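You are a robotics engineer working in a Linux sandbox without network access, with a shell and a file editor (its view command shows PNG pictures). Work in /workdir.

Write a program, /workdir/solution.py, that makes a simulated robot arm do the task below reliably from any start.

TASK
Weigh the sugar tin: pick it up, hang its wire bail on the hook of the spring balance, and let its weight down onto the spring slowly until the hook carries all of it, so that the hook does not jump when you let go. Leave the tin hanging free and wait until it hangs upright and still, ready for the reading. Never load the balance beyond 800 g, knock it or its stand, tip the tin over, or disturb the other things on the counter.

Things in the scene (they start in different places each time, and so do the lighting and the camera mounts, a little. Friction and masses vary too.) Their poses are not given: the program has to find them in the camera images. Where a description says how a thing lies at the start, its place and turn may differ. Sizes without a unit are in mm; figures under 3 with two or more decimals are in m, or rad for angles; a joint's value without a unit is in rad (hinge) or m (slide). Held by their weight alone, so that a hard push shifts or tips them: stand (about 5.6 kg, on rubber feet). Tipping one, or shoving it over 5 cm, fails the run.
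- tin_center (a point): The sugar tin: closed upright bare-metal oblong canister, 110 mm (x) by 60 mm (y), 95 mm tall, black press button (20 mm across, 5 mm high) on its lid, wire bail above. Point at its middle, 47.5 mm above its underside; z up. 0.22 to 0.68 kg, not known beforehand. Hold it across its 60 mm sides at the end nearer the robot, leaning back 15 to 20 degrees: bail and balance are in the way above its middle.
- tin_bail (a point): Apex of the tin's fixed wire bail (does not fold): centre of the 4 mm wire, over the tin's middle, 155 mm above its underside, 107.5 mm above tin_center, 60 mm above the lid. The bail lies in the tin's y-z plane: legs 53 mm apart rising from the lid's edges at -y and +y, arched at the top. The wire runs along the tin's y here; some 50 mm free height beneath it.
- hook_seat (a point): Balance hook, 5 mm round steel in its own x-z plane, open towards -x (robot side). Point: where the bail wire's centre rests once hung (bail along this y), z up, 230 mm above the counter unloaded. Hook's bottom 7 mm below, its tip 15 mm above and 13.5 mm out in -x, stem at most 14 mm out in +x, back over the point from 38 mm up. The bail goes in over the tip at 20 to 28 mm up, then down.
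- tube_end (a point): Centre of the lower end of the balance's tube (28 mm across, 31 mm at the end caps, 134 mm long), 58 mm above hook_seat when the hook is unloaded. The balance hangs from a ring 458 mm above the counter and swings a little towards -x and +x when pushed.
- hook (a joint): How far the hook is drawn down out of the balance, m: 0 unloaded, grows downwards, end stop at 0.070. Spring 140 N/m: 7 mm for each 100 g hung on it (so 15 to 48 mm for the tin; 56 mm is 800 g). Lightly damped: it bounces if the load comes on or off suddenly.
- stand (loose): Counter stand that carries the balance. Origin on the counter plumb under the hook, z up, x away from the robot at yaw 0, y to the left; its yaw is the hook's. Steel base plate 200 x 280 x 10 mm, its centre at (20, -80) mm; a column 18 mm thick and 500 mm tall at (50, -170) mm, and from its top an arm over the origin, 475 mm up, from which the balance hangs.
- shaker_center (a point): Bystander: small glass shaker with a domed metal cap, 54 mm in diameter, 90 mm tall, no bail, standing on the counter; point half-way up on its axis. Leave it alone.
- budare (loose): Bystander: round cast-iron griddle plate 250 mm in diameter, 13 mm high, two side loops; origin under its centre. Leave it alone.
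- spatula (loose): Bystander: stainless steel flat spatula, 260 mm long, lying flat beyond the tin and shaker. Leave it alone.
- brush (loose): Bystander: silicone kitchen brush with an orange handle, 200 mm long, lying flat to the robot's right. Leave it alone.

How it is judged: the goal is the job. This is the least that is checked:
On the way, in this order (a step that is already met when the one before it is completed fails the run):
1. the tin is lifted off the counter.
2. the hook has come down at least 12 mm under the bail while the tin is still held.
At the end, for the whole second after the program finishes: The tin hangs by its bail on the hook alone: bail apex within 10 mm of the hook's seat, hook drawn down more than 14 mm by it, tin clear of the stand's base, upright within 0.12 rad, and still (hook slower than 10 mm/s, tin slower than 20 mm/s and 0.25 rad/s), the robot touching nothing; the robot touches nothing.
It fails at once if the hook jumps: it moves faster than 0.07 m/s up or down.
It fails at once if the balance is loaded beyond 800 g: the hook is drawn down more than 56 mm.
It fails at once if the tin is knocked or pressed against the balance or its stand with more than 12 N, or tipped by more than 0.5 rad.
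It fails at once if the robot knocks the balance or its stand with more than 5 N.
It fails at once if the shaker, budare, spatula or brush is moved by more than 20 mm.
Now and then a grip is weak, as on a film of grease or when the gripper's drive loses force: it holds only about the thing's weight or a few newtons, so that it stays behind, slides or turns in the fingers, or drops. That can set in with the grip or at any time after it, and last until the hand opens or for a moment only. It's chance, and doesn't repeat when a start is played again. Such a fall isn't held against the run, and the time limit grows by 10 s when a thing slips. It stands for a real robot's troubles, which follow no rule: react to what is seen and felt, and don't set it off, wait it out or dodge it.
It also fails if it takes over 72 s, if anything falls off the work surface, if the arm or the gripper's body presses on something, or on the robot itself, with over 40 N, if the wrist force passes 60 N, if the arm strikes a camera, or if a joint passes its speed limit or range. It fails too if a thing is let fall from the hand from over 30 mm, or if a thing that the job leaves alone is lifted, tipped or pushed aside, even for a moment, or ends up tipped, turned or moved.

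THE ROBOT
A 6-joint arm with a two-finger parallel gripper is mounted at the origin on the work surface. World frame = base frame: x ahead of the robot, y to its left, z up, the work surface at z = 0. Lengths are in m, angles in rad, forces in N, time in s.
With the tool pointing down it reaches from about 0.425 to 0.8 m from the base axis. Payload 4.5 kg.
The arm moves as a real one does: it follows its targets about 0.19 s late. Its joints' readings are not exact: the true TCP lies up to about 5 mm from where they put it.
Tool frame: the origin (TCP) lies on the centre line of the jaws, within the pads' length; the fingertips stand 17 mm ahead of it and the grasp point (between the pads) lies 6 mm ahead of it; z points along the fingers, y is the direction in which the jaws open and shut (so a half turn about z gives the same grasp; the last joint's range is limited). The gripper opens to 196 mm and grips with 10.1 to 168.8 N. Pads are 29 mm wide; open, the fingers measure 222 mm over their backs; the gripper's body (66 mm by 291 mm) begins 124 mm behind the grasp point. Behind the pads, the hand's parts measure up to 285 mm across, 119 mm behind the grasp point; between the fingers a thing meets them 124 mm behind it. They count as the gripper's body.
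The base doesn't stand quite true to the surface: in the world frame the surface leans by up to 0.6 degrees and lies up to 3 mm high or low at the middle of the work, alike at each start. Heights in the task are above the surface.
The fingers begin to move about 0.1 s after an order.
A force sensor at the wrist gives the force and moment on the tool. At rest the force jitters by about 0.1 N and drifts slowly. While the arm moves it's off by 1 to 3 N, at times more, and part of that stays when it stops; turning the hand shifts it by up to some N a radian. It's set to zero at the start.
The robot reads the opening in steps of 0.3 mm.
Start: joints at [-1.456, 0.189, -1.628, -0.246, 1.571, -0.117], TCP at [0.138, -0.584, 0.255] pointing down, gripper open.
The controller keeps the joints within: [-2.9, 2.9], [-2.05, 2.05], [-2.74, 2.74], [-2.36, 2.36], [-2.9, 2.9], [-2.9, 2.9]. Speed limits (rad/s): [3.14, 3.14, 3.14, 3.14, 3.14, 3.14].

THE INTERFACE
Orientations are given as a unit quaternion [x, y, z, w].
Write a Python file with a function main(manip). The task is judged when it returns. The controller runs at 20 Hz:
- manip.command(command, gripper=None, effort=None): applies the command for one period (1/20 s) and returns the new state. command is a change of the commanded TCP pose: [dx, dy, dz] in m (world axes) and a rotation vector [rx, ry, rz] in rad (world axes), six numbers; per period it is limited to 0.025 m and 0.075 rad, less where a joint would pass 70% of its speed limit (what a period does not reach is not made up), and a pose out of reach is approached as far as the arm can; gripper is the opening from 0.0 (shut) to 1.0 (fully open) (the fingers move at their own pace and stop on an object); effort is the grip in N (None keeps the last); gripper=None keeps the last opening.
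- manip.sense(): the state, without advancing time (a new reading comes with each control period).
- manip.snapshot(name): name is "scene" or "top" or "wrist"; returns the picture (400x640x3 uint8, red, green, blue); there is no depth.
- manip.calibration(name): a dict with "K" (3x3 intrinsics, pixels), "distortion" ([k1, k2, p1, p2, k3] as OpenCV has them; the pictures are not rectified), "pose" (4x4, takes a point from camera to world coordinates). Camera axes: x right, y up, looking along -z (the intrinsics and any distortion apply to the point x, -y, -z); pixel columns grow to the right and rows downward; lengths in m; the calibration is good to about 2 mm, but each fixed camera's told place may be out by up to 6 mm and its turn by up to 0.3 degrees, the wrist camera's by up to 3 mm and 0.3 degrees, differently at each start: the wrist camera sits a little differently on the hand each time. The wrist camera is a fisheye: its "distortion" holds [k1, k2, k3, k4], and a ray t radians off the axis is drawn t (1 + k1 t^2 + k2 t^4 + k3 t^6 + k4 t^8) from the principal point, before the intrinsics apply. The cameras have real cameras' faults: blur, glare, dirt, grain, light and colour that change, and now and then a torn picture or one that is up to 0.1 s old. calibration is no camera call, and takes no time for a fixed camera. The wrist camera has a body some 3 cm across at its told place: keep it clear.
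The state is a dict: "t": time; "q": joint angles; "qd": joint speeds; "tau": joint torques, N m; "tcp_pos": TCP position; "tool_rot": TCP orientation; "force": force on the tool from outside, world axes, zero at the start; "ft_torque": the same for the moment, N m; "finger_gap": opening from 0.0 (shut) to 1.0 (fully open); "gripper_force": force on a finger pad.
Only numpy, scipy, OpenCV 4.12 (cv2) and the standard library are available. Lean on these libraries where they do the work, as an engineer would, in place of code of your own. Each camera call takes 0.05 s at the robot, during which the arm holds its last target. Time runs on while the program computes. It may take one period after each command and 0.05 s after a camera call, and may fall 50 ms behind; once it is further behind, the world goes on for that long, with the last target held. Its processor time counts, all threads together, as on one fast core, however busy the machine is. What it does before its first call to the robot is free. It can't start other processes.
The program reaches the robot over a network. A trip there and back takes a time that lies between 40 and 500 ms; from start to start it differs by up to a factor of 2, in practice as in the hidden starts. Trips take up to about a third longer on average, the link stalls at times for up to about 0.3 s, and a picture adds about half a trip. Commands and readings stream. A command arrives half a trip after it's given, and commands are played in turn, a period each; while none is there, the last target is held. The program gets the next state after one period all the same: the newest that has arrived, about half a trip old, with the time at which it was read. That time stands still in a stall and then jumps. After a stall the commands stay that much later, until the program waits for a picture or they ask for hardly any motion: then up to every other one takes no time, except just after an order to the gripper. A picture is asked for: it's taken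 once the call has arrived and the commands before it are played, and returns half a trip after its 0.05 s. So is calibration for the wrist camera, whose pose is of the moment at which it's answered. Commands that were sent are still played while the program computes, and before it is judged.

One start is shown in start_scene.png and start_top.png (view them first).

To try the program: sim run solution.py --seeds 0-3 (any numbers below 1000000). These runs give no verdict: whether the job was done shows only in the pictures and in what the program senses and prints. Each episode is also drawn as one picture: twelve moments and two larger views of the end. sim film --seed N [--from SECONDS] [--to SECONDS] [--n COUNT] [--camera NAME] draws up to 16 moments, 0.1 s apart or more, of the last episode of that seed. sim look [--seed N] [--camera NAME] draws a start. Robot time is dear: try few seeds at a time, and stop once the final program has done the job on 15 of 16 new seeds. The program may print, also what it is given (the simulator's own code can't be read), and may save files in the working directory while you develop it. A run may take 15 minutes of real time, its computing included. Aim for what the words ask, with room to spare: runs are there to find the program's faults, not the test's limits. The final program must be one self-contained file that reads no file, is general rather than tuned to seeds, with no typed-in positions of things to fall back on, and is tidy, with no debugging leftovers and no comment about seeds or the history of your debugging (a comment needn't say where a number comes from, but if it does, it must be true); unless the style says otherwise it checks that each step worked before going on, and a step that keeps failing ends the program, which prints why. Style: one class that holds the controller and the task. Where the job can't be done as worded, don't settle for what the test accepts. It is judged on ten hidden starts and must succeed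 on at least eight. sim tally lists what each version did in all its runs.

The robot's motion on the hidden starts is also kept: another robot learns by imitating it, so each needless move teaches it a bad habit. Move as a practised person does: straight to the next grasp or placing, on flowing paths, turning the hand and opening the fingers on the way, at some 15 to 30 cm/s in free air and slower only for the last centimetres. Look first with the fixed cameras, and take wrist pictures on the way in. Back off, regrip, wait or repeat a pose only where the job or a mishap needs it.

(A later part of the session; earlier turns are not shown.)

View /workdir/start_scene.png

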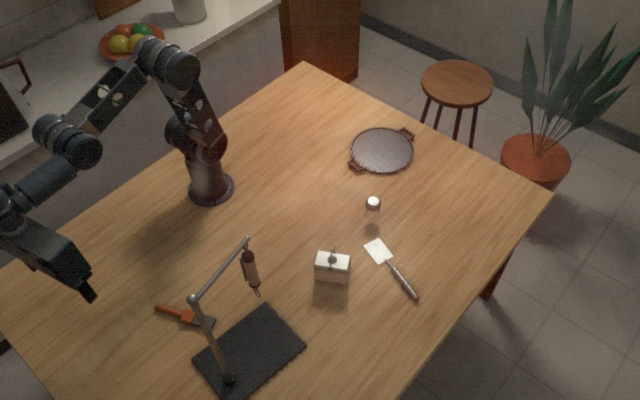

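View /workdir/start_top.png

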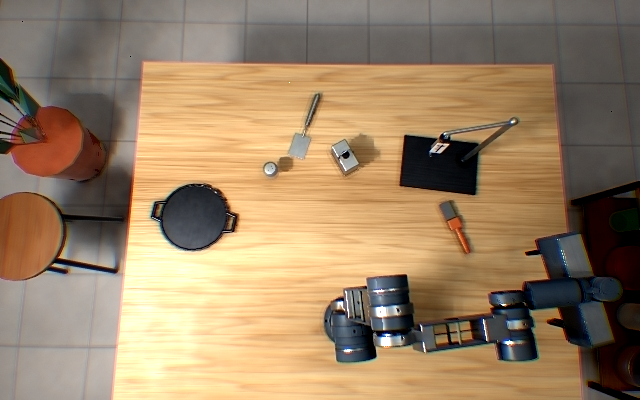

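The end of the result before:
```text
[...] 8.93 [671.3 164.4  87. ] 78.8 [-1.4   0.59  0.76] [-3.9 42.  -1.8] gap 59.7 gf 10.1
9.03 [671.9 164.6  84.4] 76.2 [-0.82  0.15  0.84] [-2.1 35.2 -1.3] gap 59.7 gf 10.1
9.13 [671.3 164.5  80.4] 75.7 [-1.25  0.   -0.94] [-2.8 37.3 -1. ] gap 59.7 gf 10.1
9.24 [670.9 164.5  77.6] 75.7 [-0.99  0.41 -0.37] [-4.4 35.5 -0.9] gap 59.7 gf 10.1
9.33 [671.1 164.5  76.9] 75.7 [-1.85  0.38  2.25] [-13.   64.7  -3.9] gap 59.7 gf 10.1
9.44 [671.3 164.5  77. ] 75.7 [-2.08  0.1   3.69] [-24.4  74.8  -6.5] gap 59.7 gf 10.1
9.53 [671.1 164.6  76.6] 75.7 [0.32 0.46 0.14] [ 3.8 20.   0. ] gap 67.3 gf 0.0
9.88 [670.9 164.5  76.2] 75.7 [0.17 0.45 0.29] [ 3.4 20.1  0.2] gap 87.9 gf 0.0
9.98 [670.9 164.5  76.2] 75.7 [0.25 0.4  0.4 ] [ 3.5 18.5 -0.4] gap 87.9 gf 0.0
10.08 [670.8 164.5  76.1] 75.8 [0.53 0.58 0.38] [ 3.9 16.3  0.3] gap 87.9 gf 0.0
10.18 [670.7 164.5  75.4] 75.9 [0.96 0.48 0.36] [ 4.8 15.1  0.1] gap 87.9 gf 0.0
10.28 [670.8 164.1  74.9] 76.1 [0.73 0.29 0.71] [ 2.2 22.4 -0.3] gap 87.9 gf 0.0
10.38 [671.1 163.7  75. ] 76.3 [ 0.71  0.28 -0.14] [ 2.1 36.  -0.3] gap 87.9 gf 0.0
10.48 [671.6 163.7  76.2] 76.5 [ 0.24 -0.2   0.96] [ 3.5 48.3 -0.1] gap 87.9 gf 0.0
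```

```bash
cd /workdir && python3 - <<'P'
s=open('solution.py').read()
def rep(a,b):
    global s
    assert s.count(a)==1,a
    s=s.replace(a,b)
rep('hover = moved(roll[0], HOVER)','hover = moved(roll[0], (0, 0, 0.004))')
rep('''        self.hold(0.1, effort=LIGHT_GRIP)
''','''        self.step(self.target, effort=LIGHT_GRIP)
''')
open('solution.py','w').write(s)
P
awk 'length>120' solution.py; diff d/v22.py solution.py; sim run solution.py --seeds 500-507 2>&1 | grep -v drawn
```

```text
47a48
> HOVER = (0, 0, 0.012)                                    # a lift just clear of the counter
760a762,767
>     def ease_down(self, controls):
>         """Lower the tin to the counter in the lightest grip, which yields if the tin sits lower than thought."""
>         self.step(self.target, effort=LIGHT_GRIP)
>         self.move(controls, 0.04, 0.3, stop=lambda: self.load()[0] < -10)
>         self.hold(0.2)
> 
798,800c805,807
<         start, end = self.target, self.hand_for(spot)
<         self.move([moved(start, (0, 0, 0.018)), moved(end, (0, 0, 0.018)), end], 0.09, 0.4)
<         self.hold(0.15)
---
>         end = self.hand_for(spot)
>         self.move([moved(self.target, HOVER), moved(end, HOVER)], 0.12, 0.3)
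>         self.ease_down([end])
813c820
<         self.move([moved(self.target, (0, 0, 0.012))], 0.04, 0.3)
---
>         self.move([moved(self.target, HOVER)], 0.04, 0.3)
923c930
<         touch = moved(roll[0], (0, 0, 0.004))
---
>         hover = moved(roll[0], (0, 0, 0.004))
925c932
<             over = np.r_[touch[:2], max(self.target[2], touch[2] + 0.03), touch[3:]]
---
>             over = np.r_[hover[:2], max(self.target[2], hover[2] + 0.03), hover[3:]]
927,929c934,936
<             self.move(self.route([clear], [over, over, touch]), 0.15, stop=self.dropped)
<         elif self.target[2] > touch[2]:
<             self.move([touch], 0.08, stop=self.dropped)
---
>             self.move(self.route([clear], [over, over, hover]), 0.15, stop=self.dropped)
>         elif self.target[2] > hover[2]:
>             self.move([hover], 0.08, stop=self.dropped)
931,933c938
<             self.hold(0.15, effort=LIGHT_GRIP)
<             self.move(roll, 0.03, 0.3, stop=lambda: self.load()[0] < -10)
<             self.hold(0.25)
---
>             self.ease_down(roll)
seed 500: ran (19.45 s, 1.04 s of it while the program computed)
  peaks (forces smoothed over 0.04 s; joint_speed as a share of its limit): {'wrist_N': 4.66, 'joint_speed': 0.33}
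  printed:
    The tin hangs still on the balance; it weighs about 342 g.
seed 501: ran (31.01 s, 1.32 s of it while the program computed)
  peaks (forces smoothed over 0.04 s; joint_speed as a share of its limit): {'wrist_N': 4.98, 'joint_speed': 0.39}
  printed:
    Mishap: the tin turned in the fingers.
    The tin hangs still on the balance; it weighs about 407 g.
seed 502: ran (21.97 s, 1.0 s of it while the program computed)
  peaks (forces smoothed over 0.04 s; joint_speed as a share of its limit): {'wrist_N': 4.47, 'joint_speed': 0.27}
  printed:
    The tin hangs still on the balance; it weighs about 317 g.
seed 503: ran (20.79 s, 1.07 s of it while the program computed)
  peaks (forces smoothed over 0.04 s; joint_speed as a share of its limit): {'wrist_N': 6.4, 'joint_speed': 0.26}
  printed:
    The tin hangs still on the balance; it weighs about 502 g.
seed 504: ran (19.71 s, 1.07 s of it while the program computed)
  peaks (forces smoothed over 0.04 s; joint_speed as a share of its limit): {'wrist_N': 4.31, 'joint_speed': 0.3}
  printed:
    The tin hangs still on the balance; it weighs about 313 g.
seed 505: ran (22.32 s, 1.02 s of it while the program computed)
  peaks (forces smoothed over 0.04 s; joint_speed as a share of its limit): {'wrist_N': 7.34, 'joint_speed': 0.28}
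  printed:
    The tin hangs still on the balance; it weighs about 605 g.
seed 506: ran (32.85 s, 1.02 s of it while the program computed)
  peaks (forces smoothed over 0.04 s; joint_speed as a share of its limit): {'wrist_N': 3.9, 'joint_speed': 0.28}
  printed:
    The tin hangs still on the balance; it weighs about 270 g.
seed 507: ran (20.99 s, 1.57 s of it while the program computed)
  peaks (forces smoothed over 0.04 s; joint_speed as a share of its limit): {'wrist_N': 7.01, 'joint_speed': 0.34}
  printed:
    The tin hangs still on the balance; it weighs about 572 g.
8 run
```

```bash
cd /workdir && sim run solution.py --seeds 508-515 2>&1 | grep -v drawn; sim tally | tail -1; ls pics/film_*_5[01]?.png
```

```text
seed 508: ran (20.76 s, 1.03 s of it while the program computed)
  peaks (forces smoothed over 0.04 s; joint_speed as a share of its limit): {'wrist_N': 6.5, 'joint_speed': 0.34}
  printed:
    The tin hangs still on the balance; it weighs about 547 g.
seed 509: ran (34.68 s, 1.5 s of it while the program computed)
  peaks (forces smoothed over 0.04 s; joint_speed as a share of its limit): {'wrist_N': 7.51, 'joint_speed': 0.28}
  printed:
    Mishap: the tin turned in the fingers.
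    Mishap: the tin turned in the fingers.
    The tin hangs still on the balance; it weighs about 646 g.
seed 510: ran (21.89 s, 0.99 s of it while the program computed)
  peaks (forces smoothed over 0.04 s; joint_speed as a share of its limit): {'wrist_N': 8.41, 'joint_speed': 0.26}
  printed:
    The tin hangs still on the balance; it weighs about 609 g.
seed 511: ran (27.11 s, 1.24 s of it while the program computed)
  peaks (forces smoothed over 0.04 s; joint_speed as a share of its limit): {'wrist_N': 4.7, 'joint_speed': 0.32}
  printed:
    Mishap: the tin turned in the fingers.
    The tin hangs still on the balance; it weighs about 348 g.
seed 512: ran (34.83 s, 1.62 s of it while the program computed)
  peaks (forces smoothed over 0.04 s; joint_speed as a share of its limit): {'wrist_N': 7.85, 'joint_speed': 0.4}
  printed:
    Mishap: the tin turned in the fingers.
    The tin hangs still on the balance; it weighs about 486 g.
seed 513: ran (21.61 s, 1.04 s of it while the program computed)
  peaks (forces smoothed over 0.04 s; joint_speed as a share of its limit): {'wrist_N': 7.06, 'joint_speed': 0.35}
  printed:
    The tin hangs still on the balance; it weighs about 589 g.
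seed 514: ran (22.58 s, 1.06 s of it while the program computed)
  peaks (forces smoothed over 0.04 s; joint_speed as a share of its limit): {'wrist_N': 5.14, 'joint_speed': 0.3}
  printed:
    The tin hangs still on the balance; it weighs about 362 g.
seed 515: ran (19.73 s, 1.06 s of it while the program computed)
  peaks (forces smoothed over 0.04 s; joint_speed as a share of its limit): {'wrist_N': 4.08, 'joint_speed': 0.36}
  printed:
    The tin hangs still on the balance; it weighs about 278 g.
8 run
version 25, solution.py as it stands: 16 runs, on seeds 500-515; peak wrist force 8 N, highest fall 0 mm, largest shift of a thing to be left alone 0 mm
pics/film_114_500.png
pics/film_114_501.png
pics/film_114_502.png
pics/film_114_503.png
pics/film_114_504.png
pics/film_114_505.png
pics/film_114_506.png
pics/film_114_507.png
pics/film_122_508.png
pics/film_122_509.png
pics/film_122_510.png
pics/film_122_511.png
pics/film_122_512.png
pics/film_122_513.png
pics/film_122_514.png
pics/film_122_515.png
```

```bash
cd /workdir && python3 - <<'P'
import cv2,glob,numpy as np
fs=sorted(glob.glob('pics/film_*_5[01]?.png'),key=lambda f:f[-7:])
ts=[]
for f in fs:
    im=cv2.imread(f); w=im[675:965,170:470]; s=cv2.resize(im[530:675,960:1110],(300,290),interpolation=cv2.INTER_CUBIC)
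    t=np.hstack([w,s]).copy(); cv2.putText(t,f[-7:-4],(5,25),0,.8,(0,0,255),2); ts.append(t)
for k in (0,1):
    g=ts[8*k:8*k+8]; cv2.imwrite(f'd/ends{k}.png',np.vstack([np.hstack(g[i:i+2]) for i in range(0,8,2)]))
P
```

View /workdir/d/ends0.png

View /workdir/d/ends1.png

View /workdir/pics/film_114_506.png

View /workdir/pics/film_122_509.png

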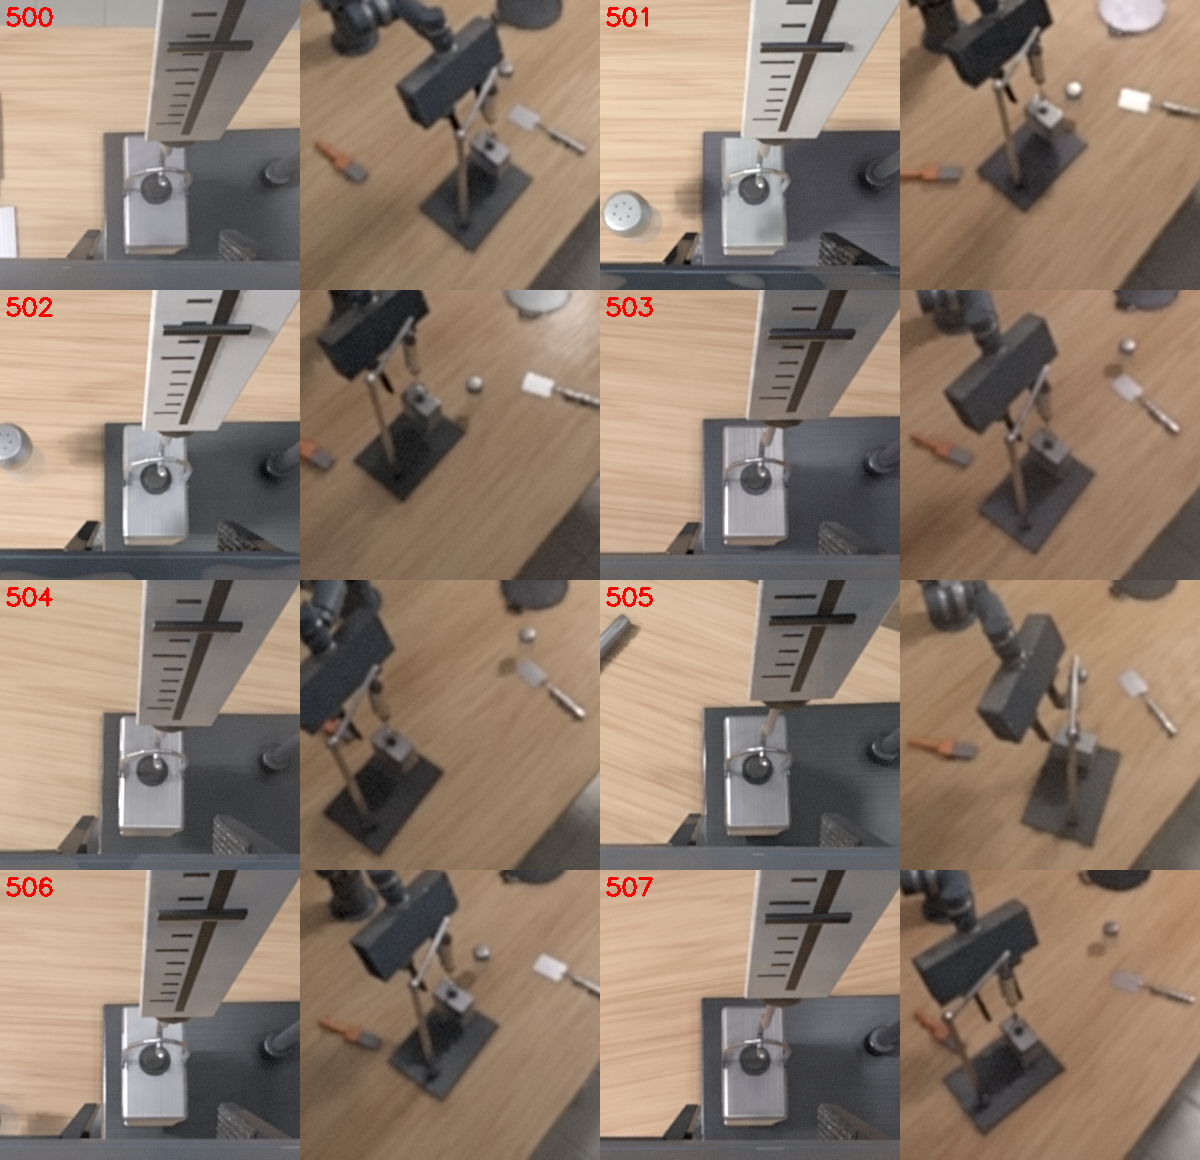

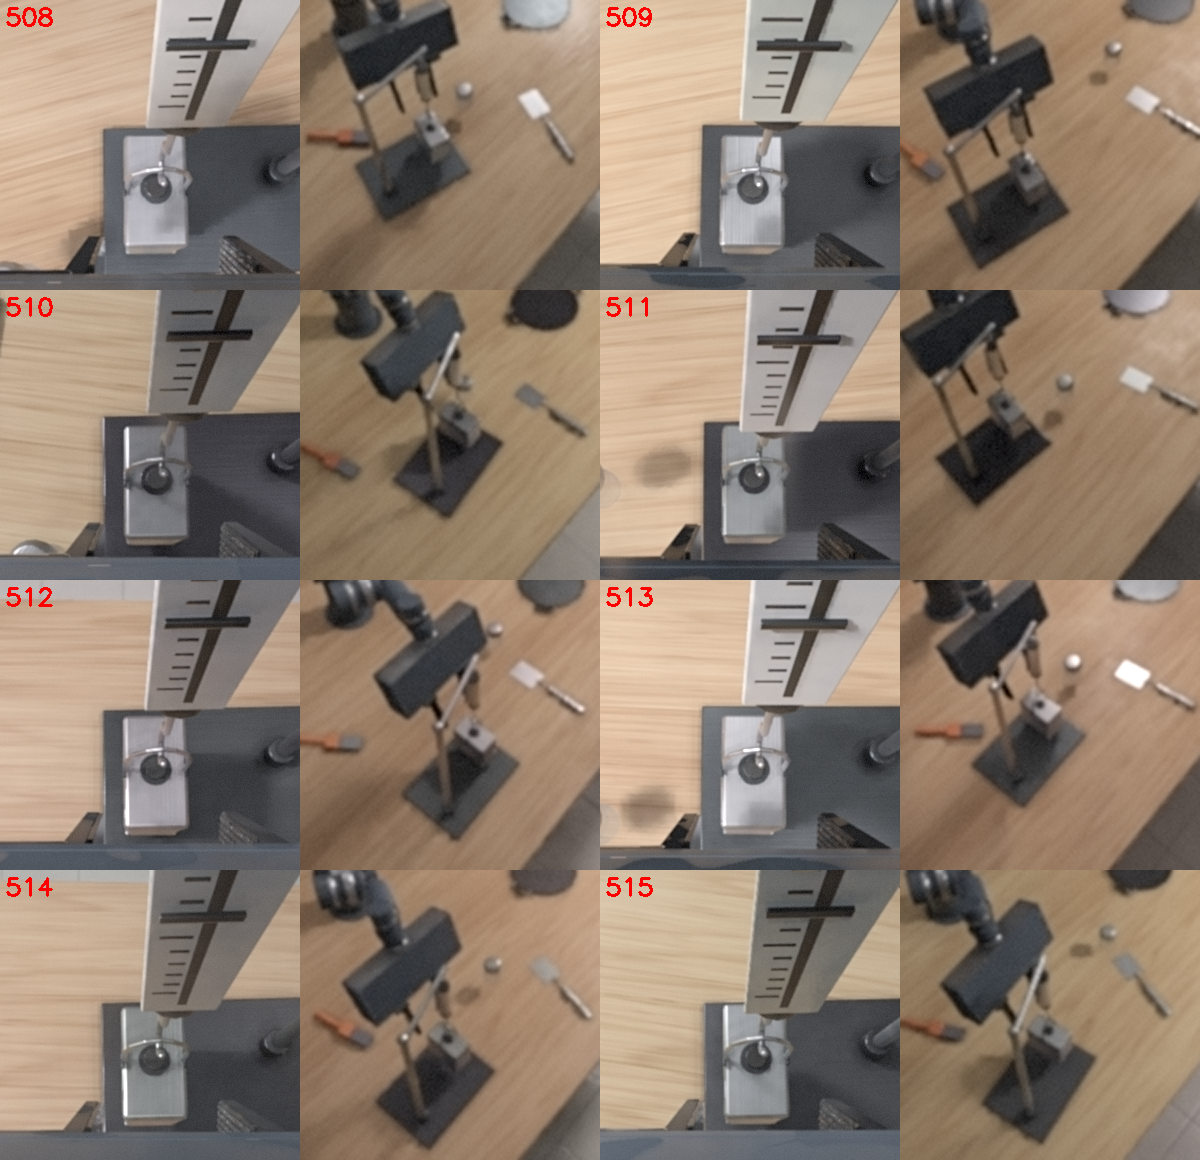

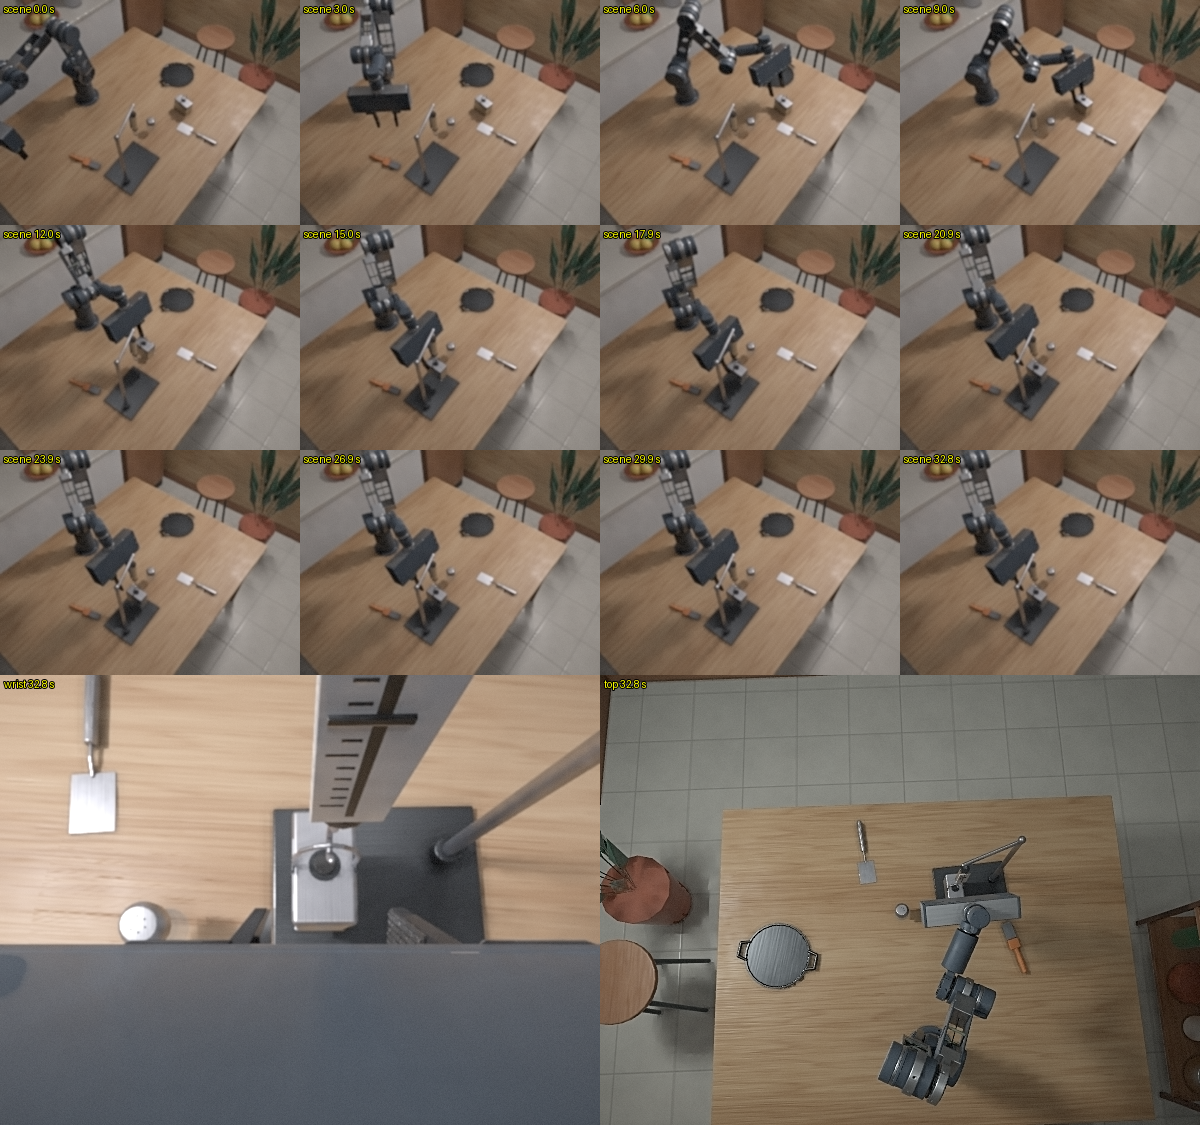

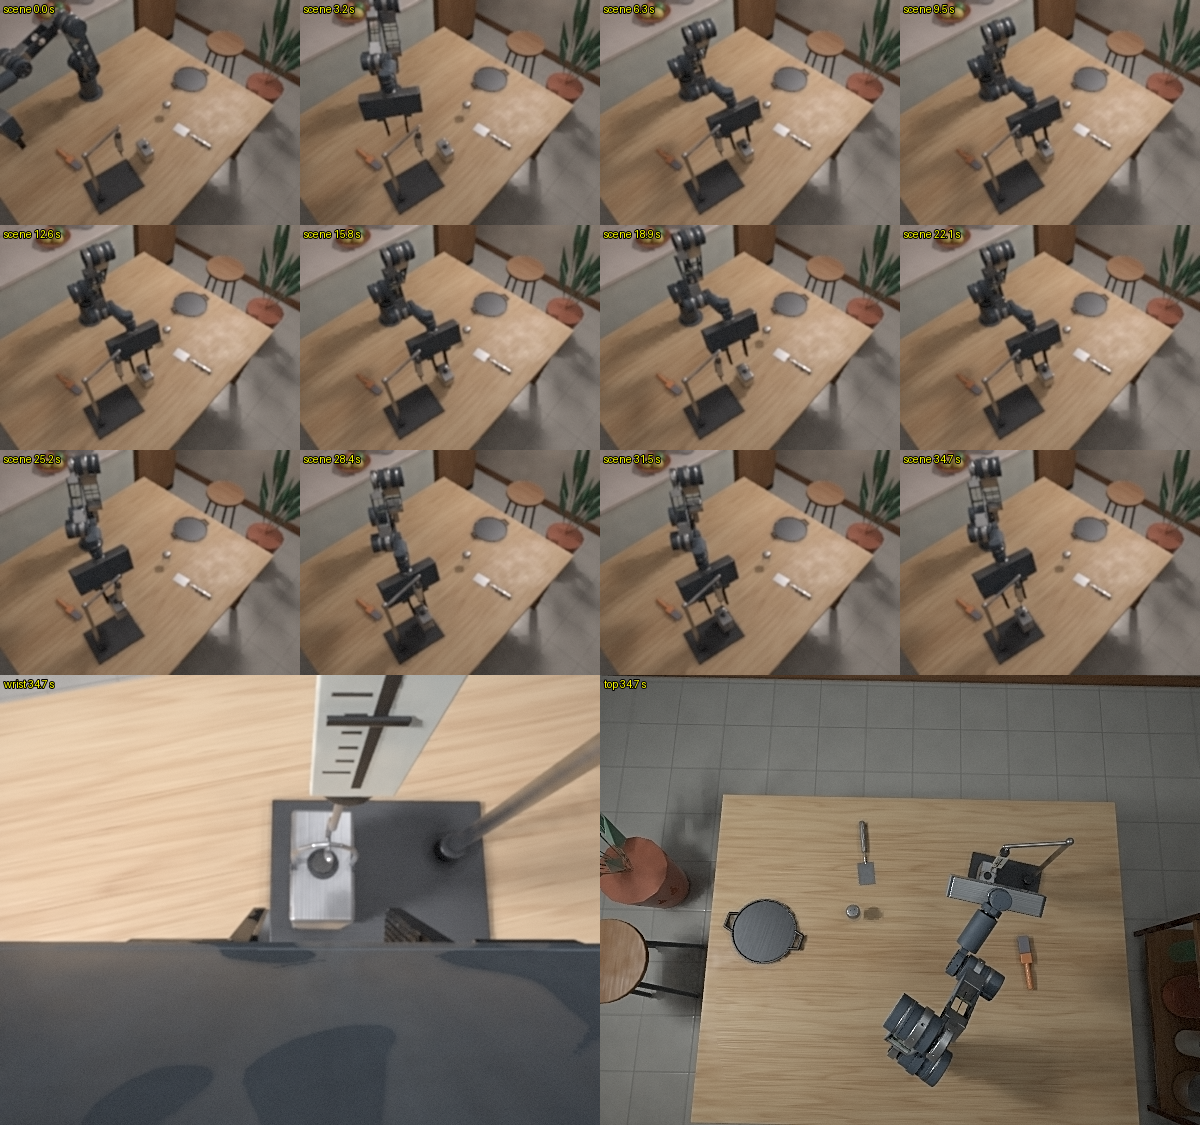

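```bash
cd /workdir && sim film --seed 509 --from 6.5 --to 23 --n 16 --camera wrist; sim film --seed 506 --from 21 --to 22.5 --n 16 --camera wrist; ls -t pics | head -2
```

```text
picture: /workdir/pics/part_8_509.png
picture: /workdir/pics/part_9_506.png
part_9_506.png
part_8_509.png
```

View /workdir/pics/part_8_509.png

View /workdir/pics/part_9_506.png

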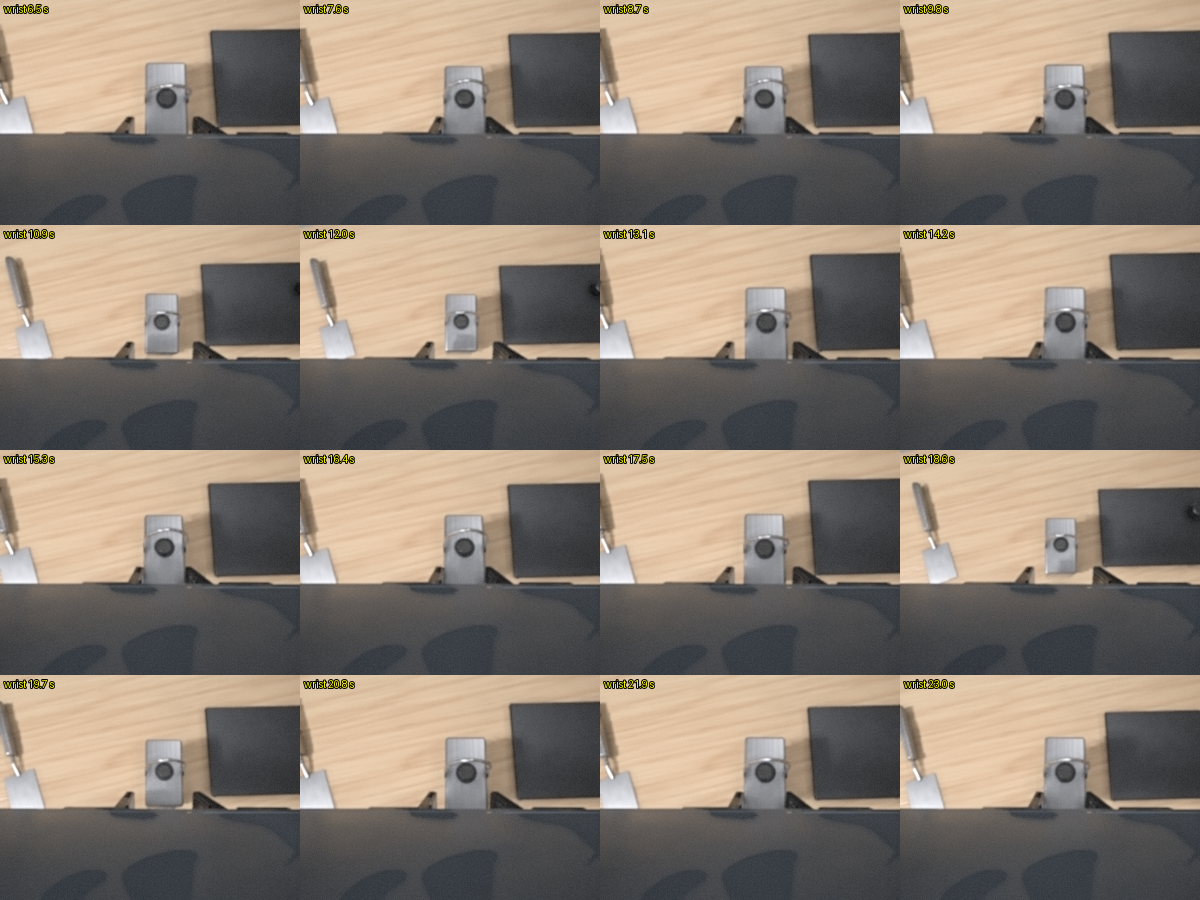

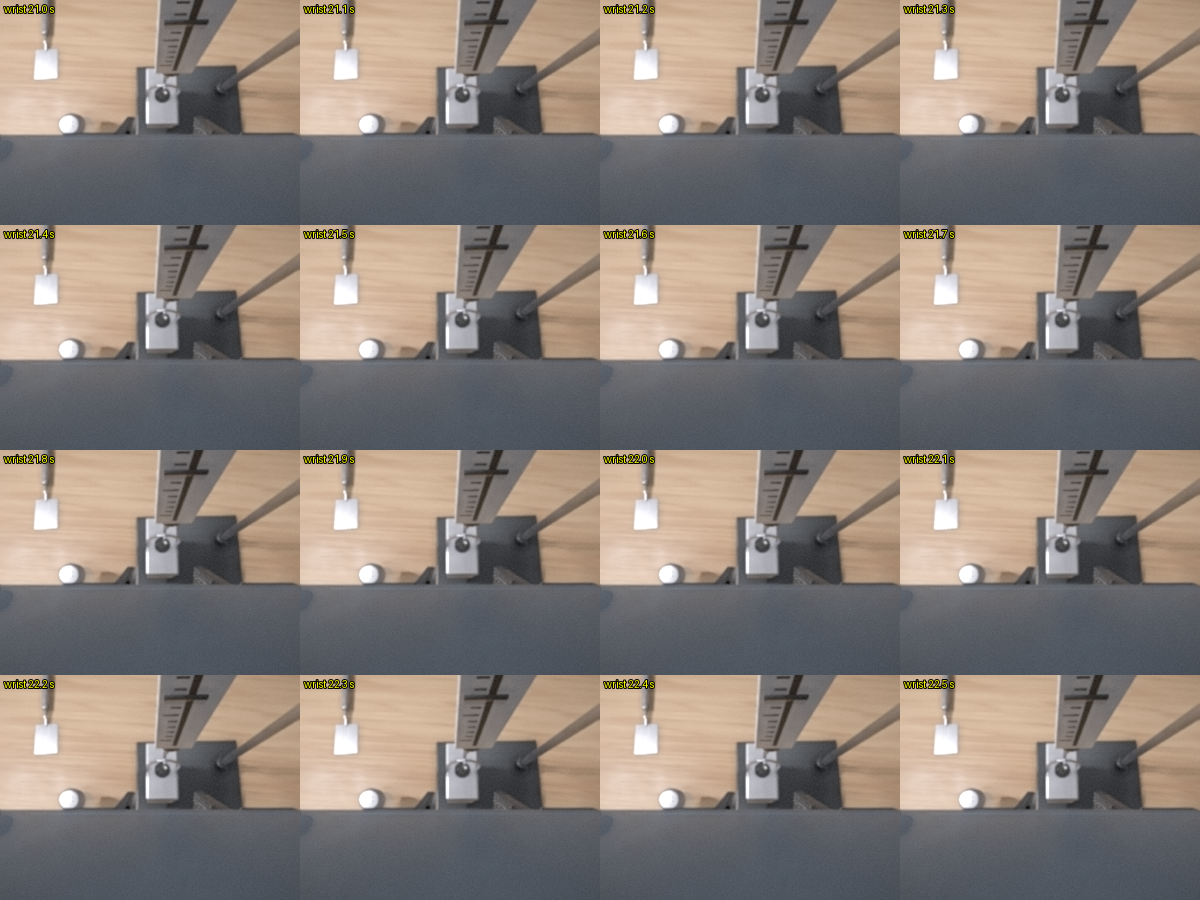

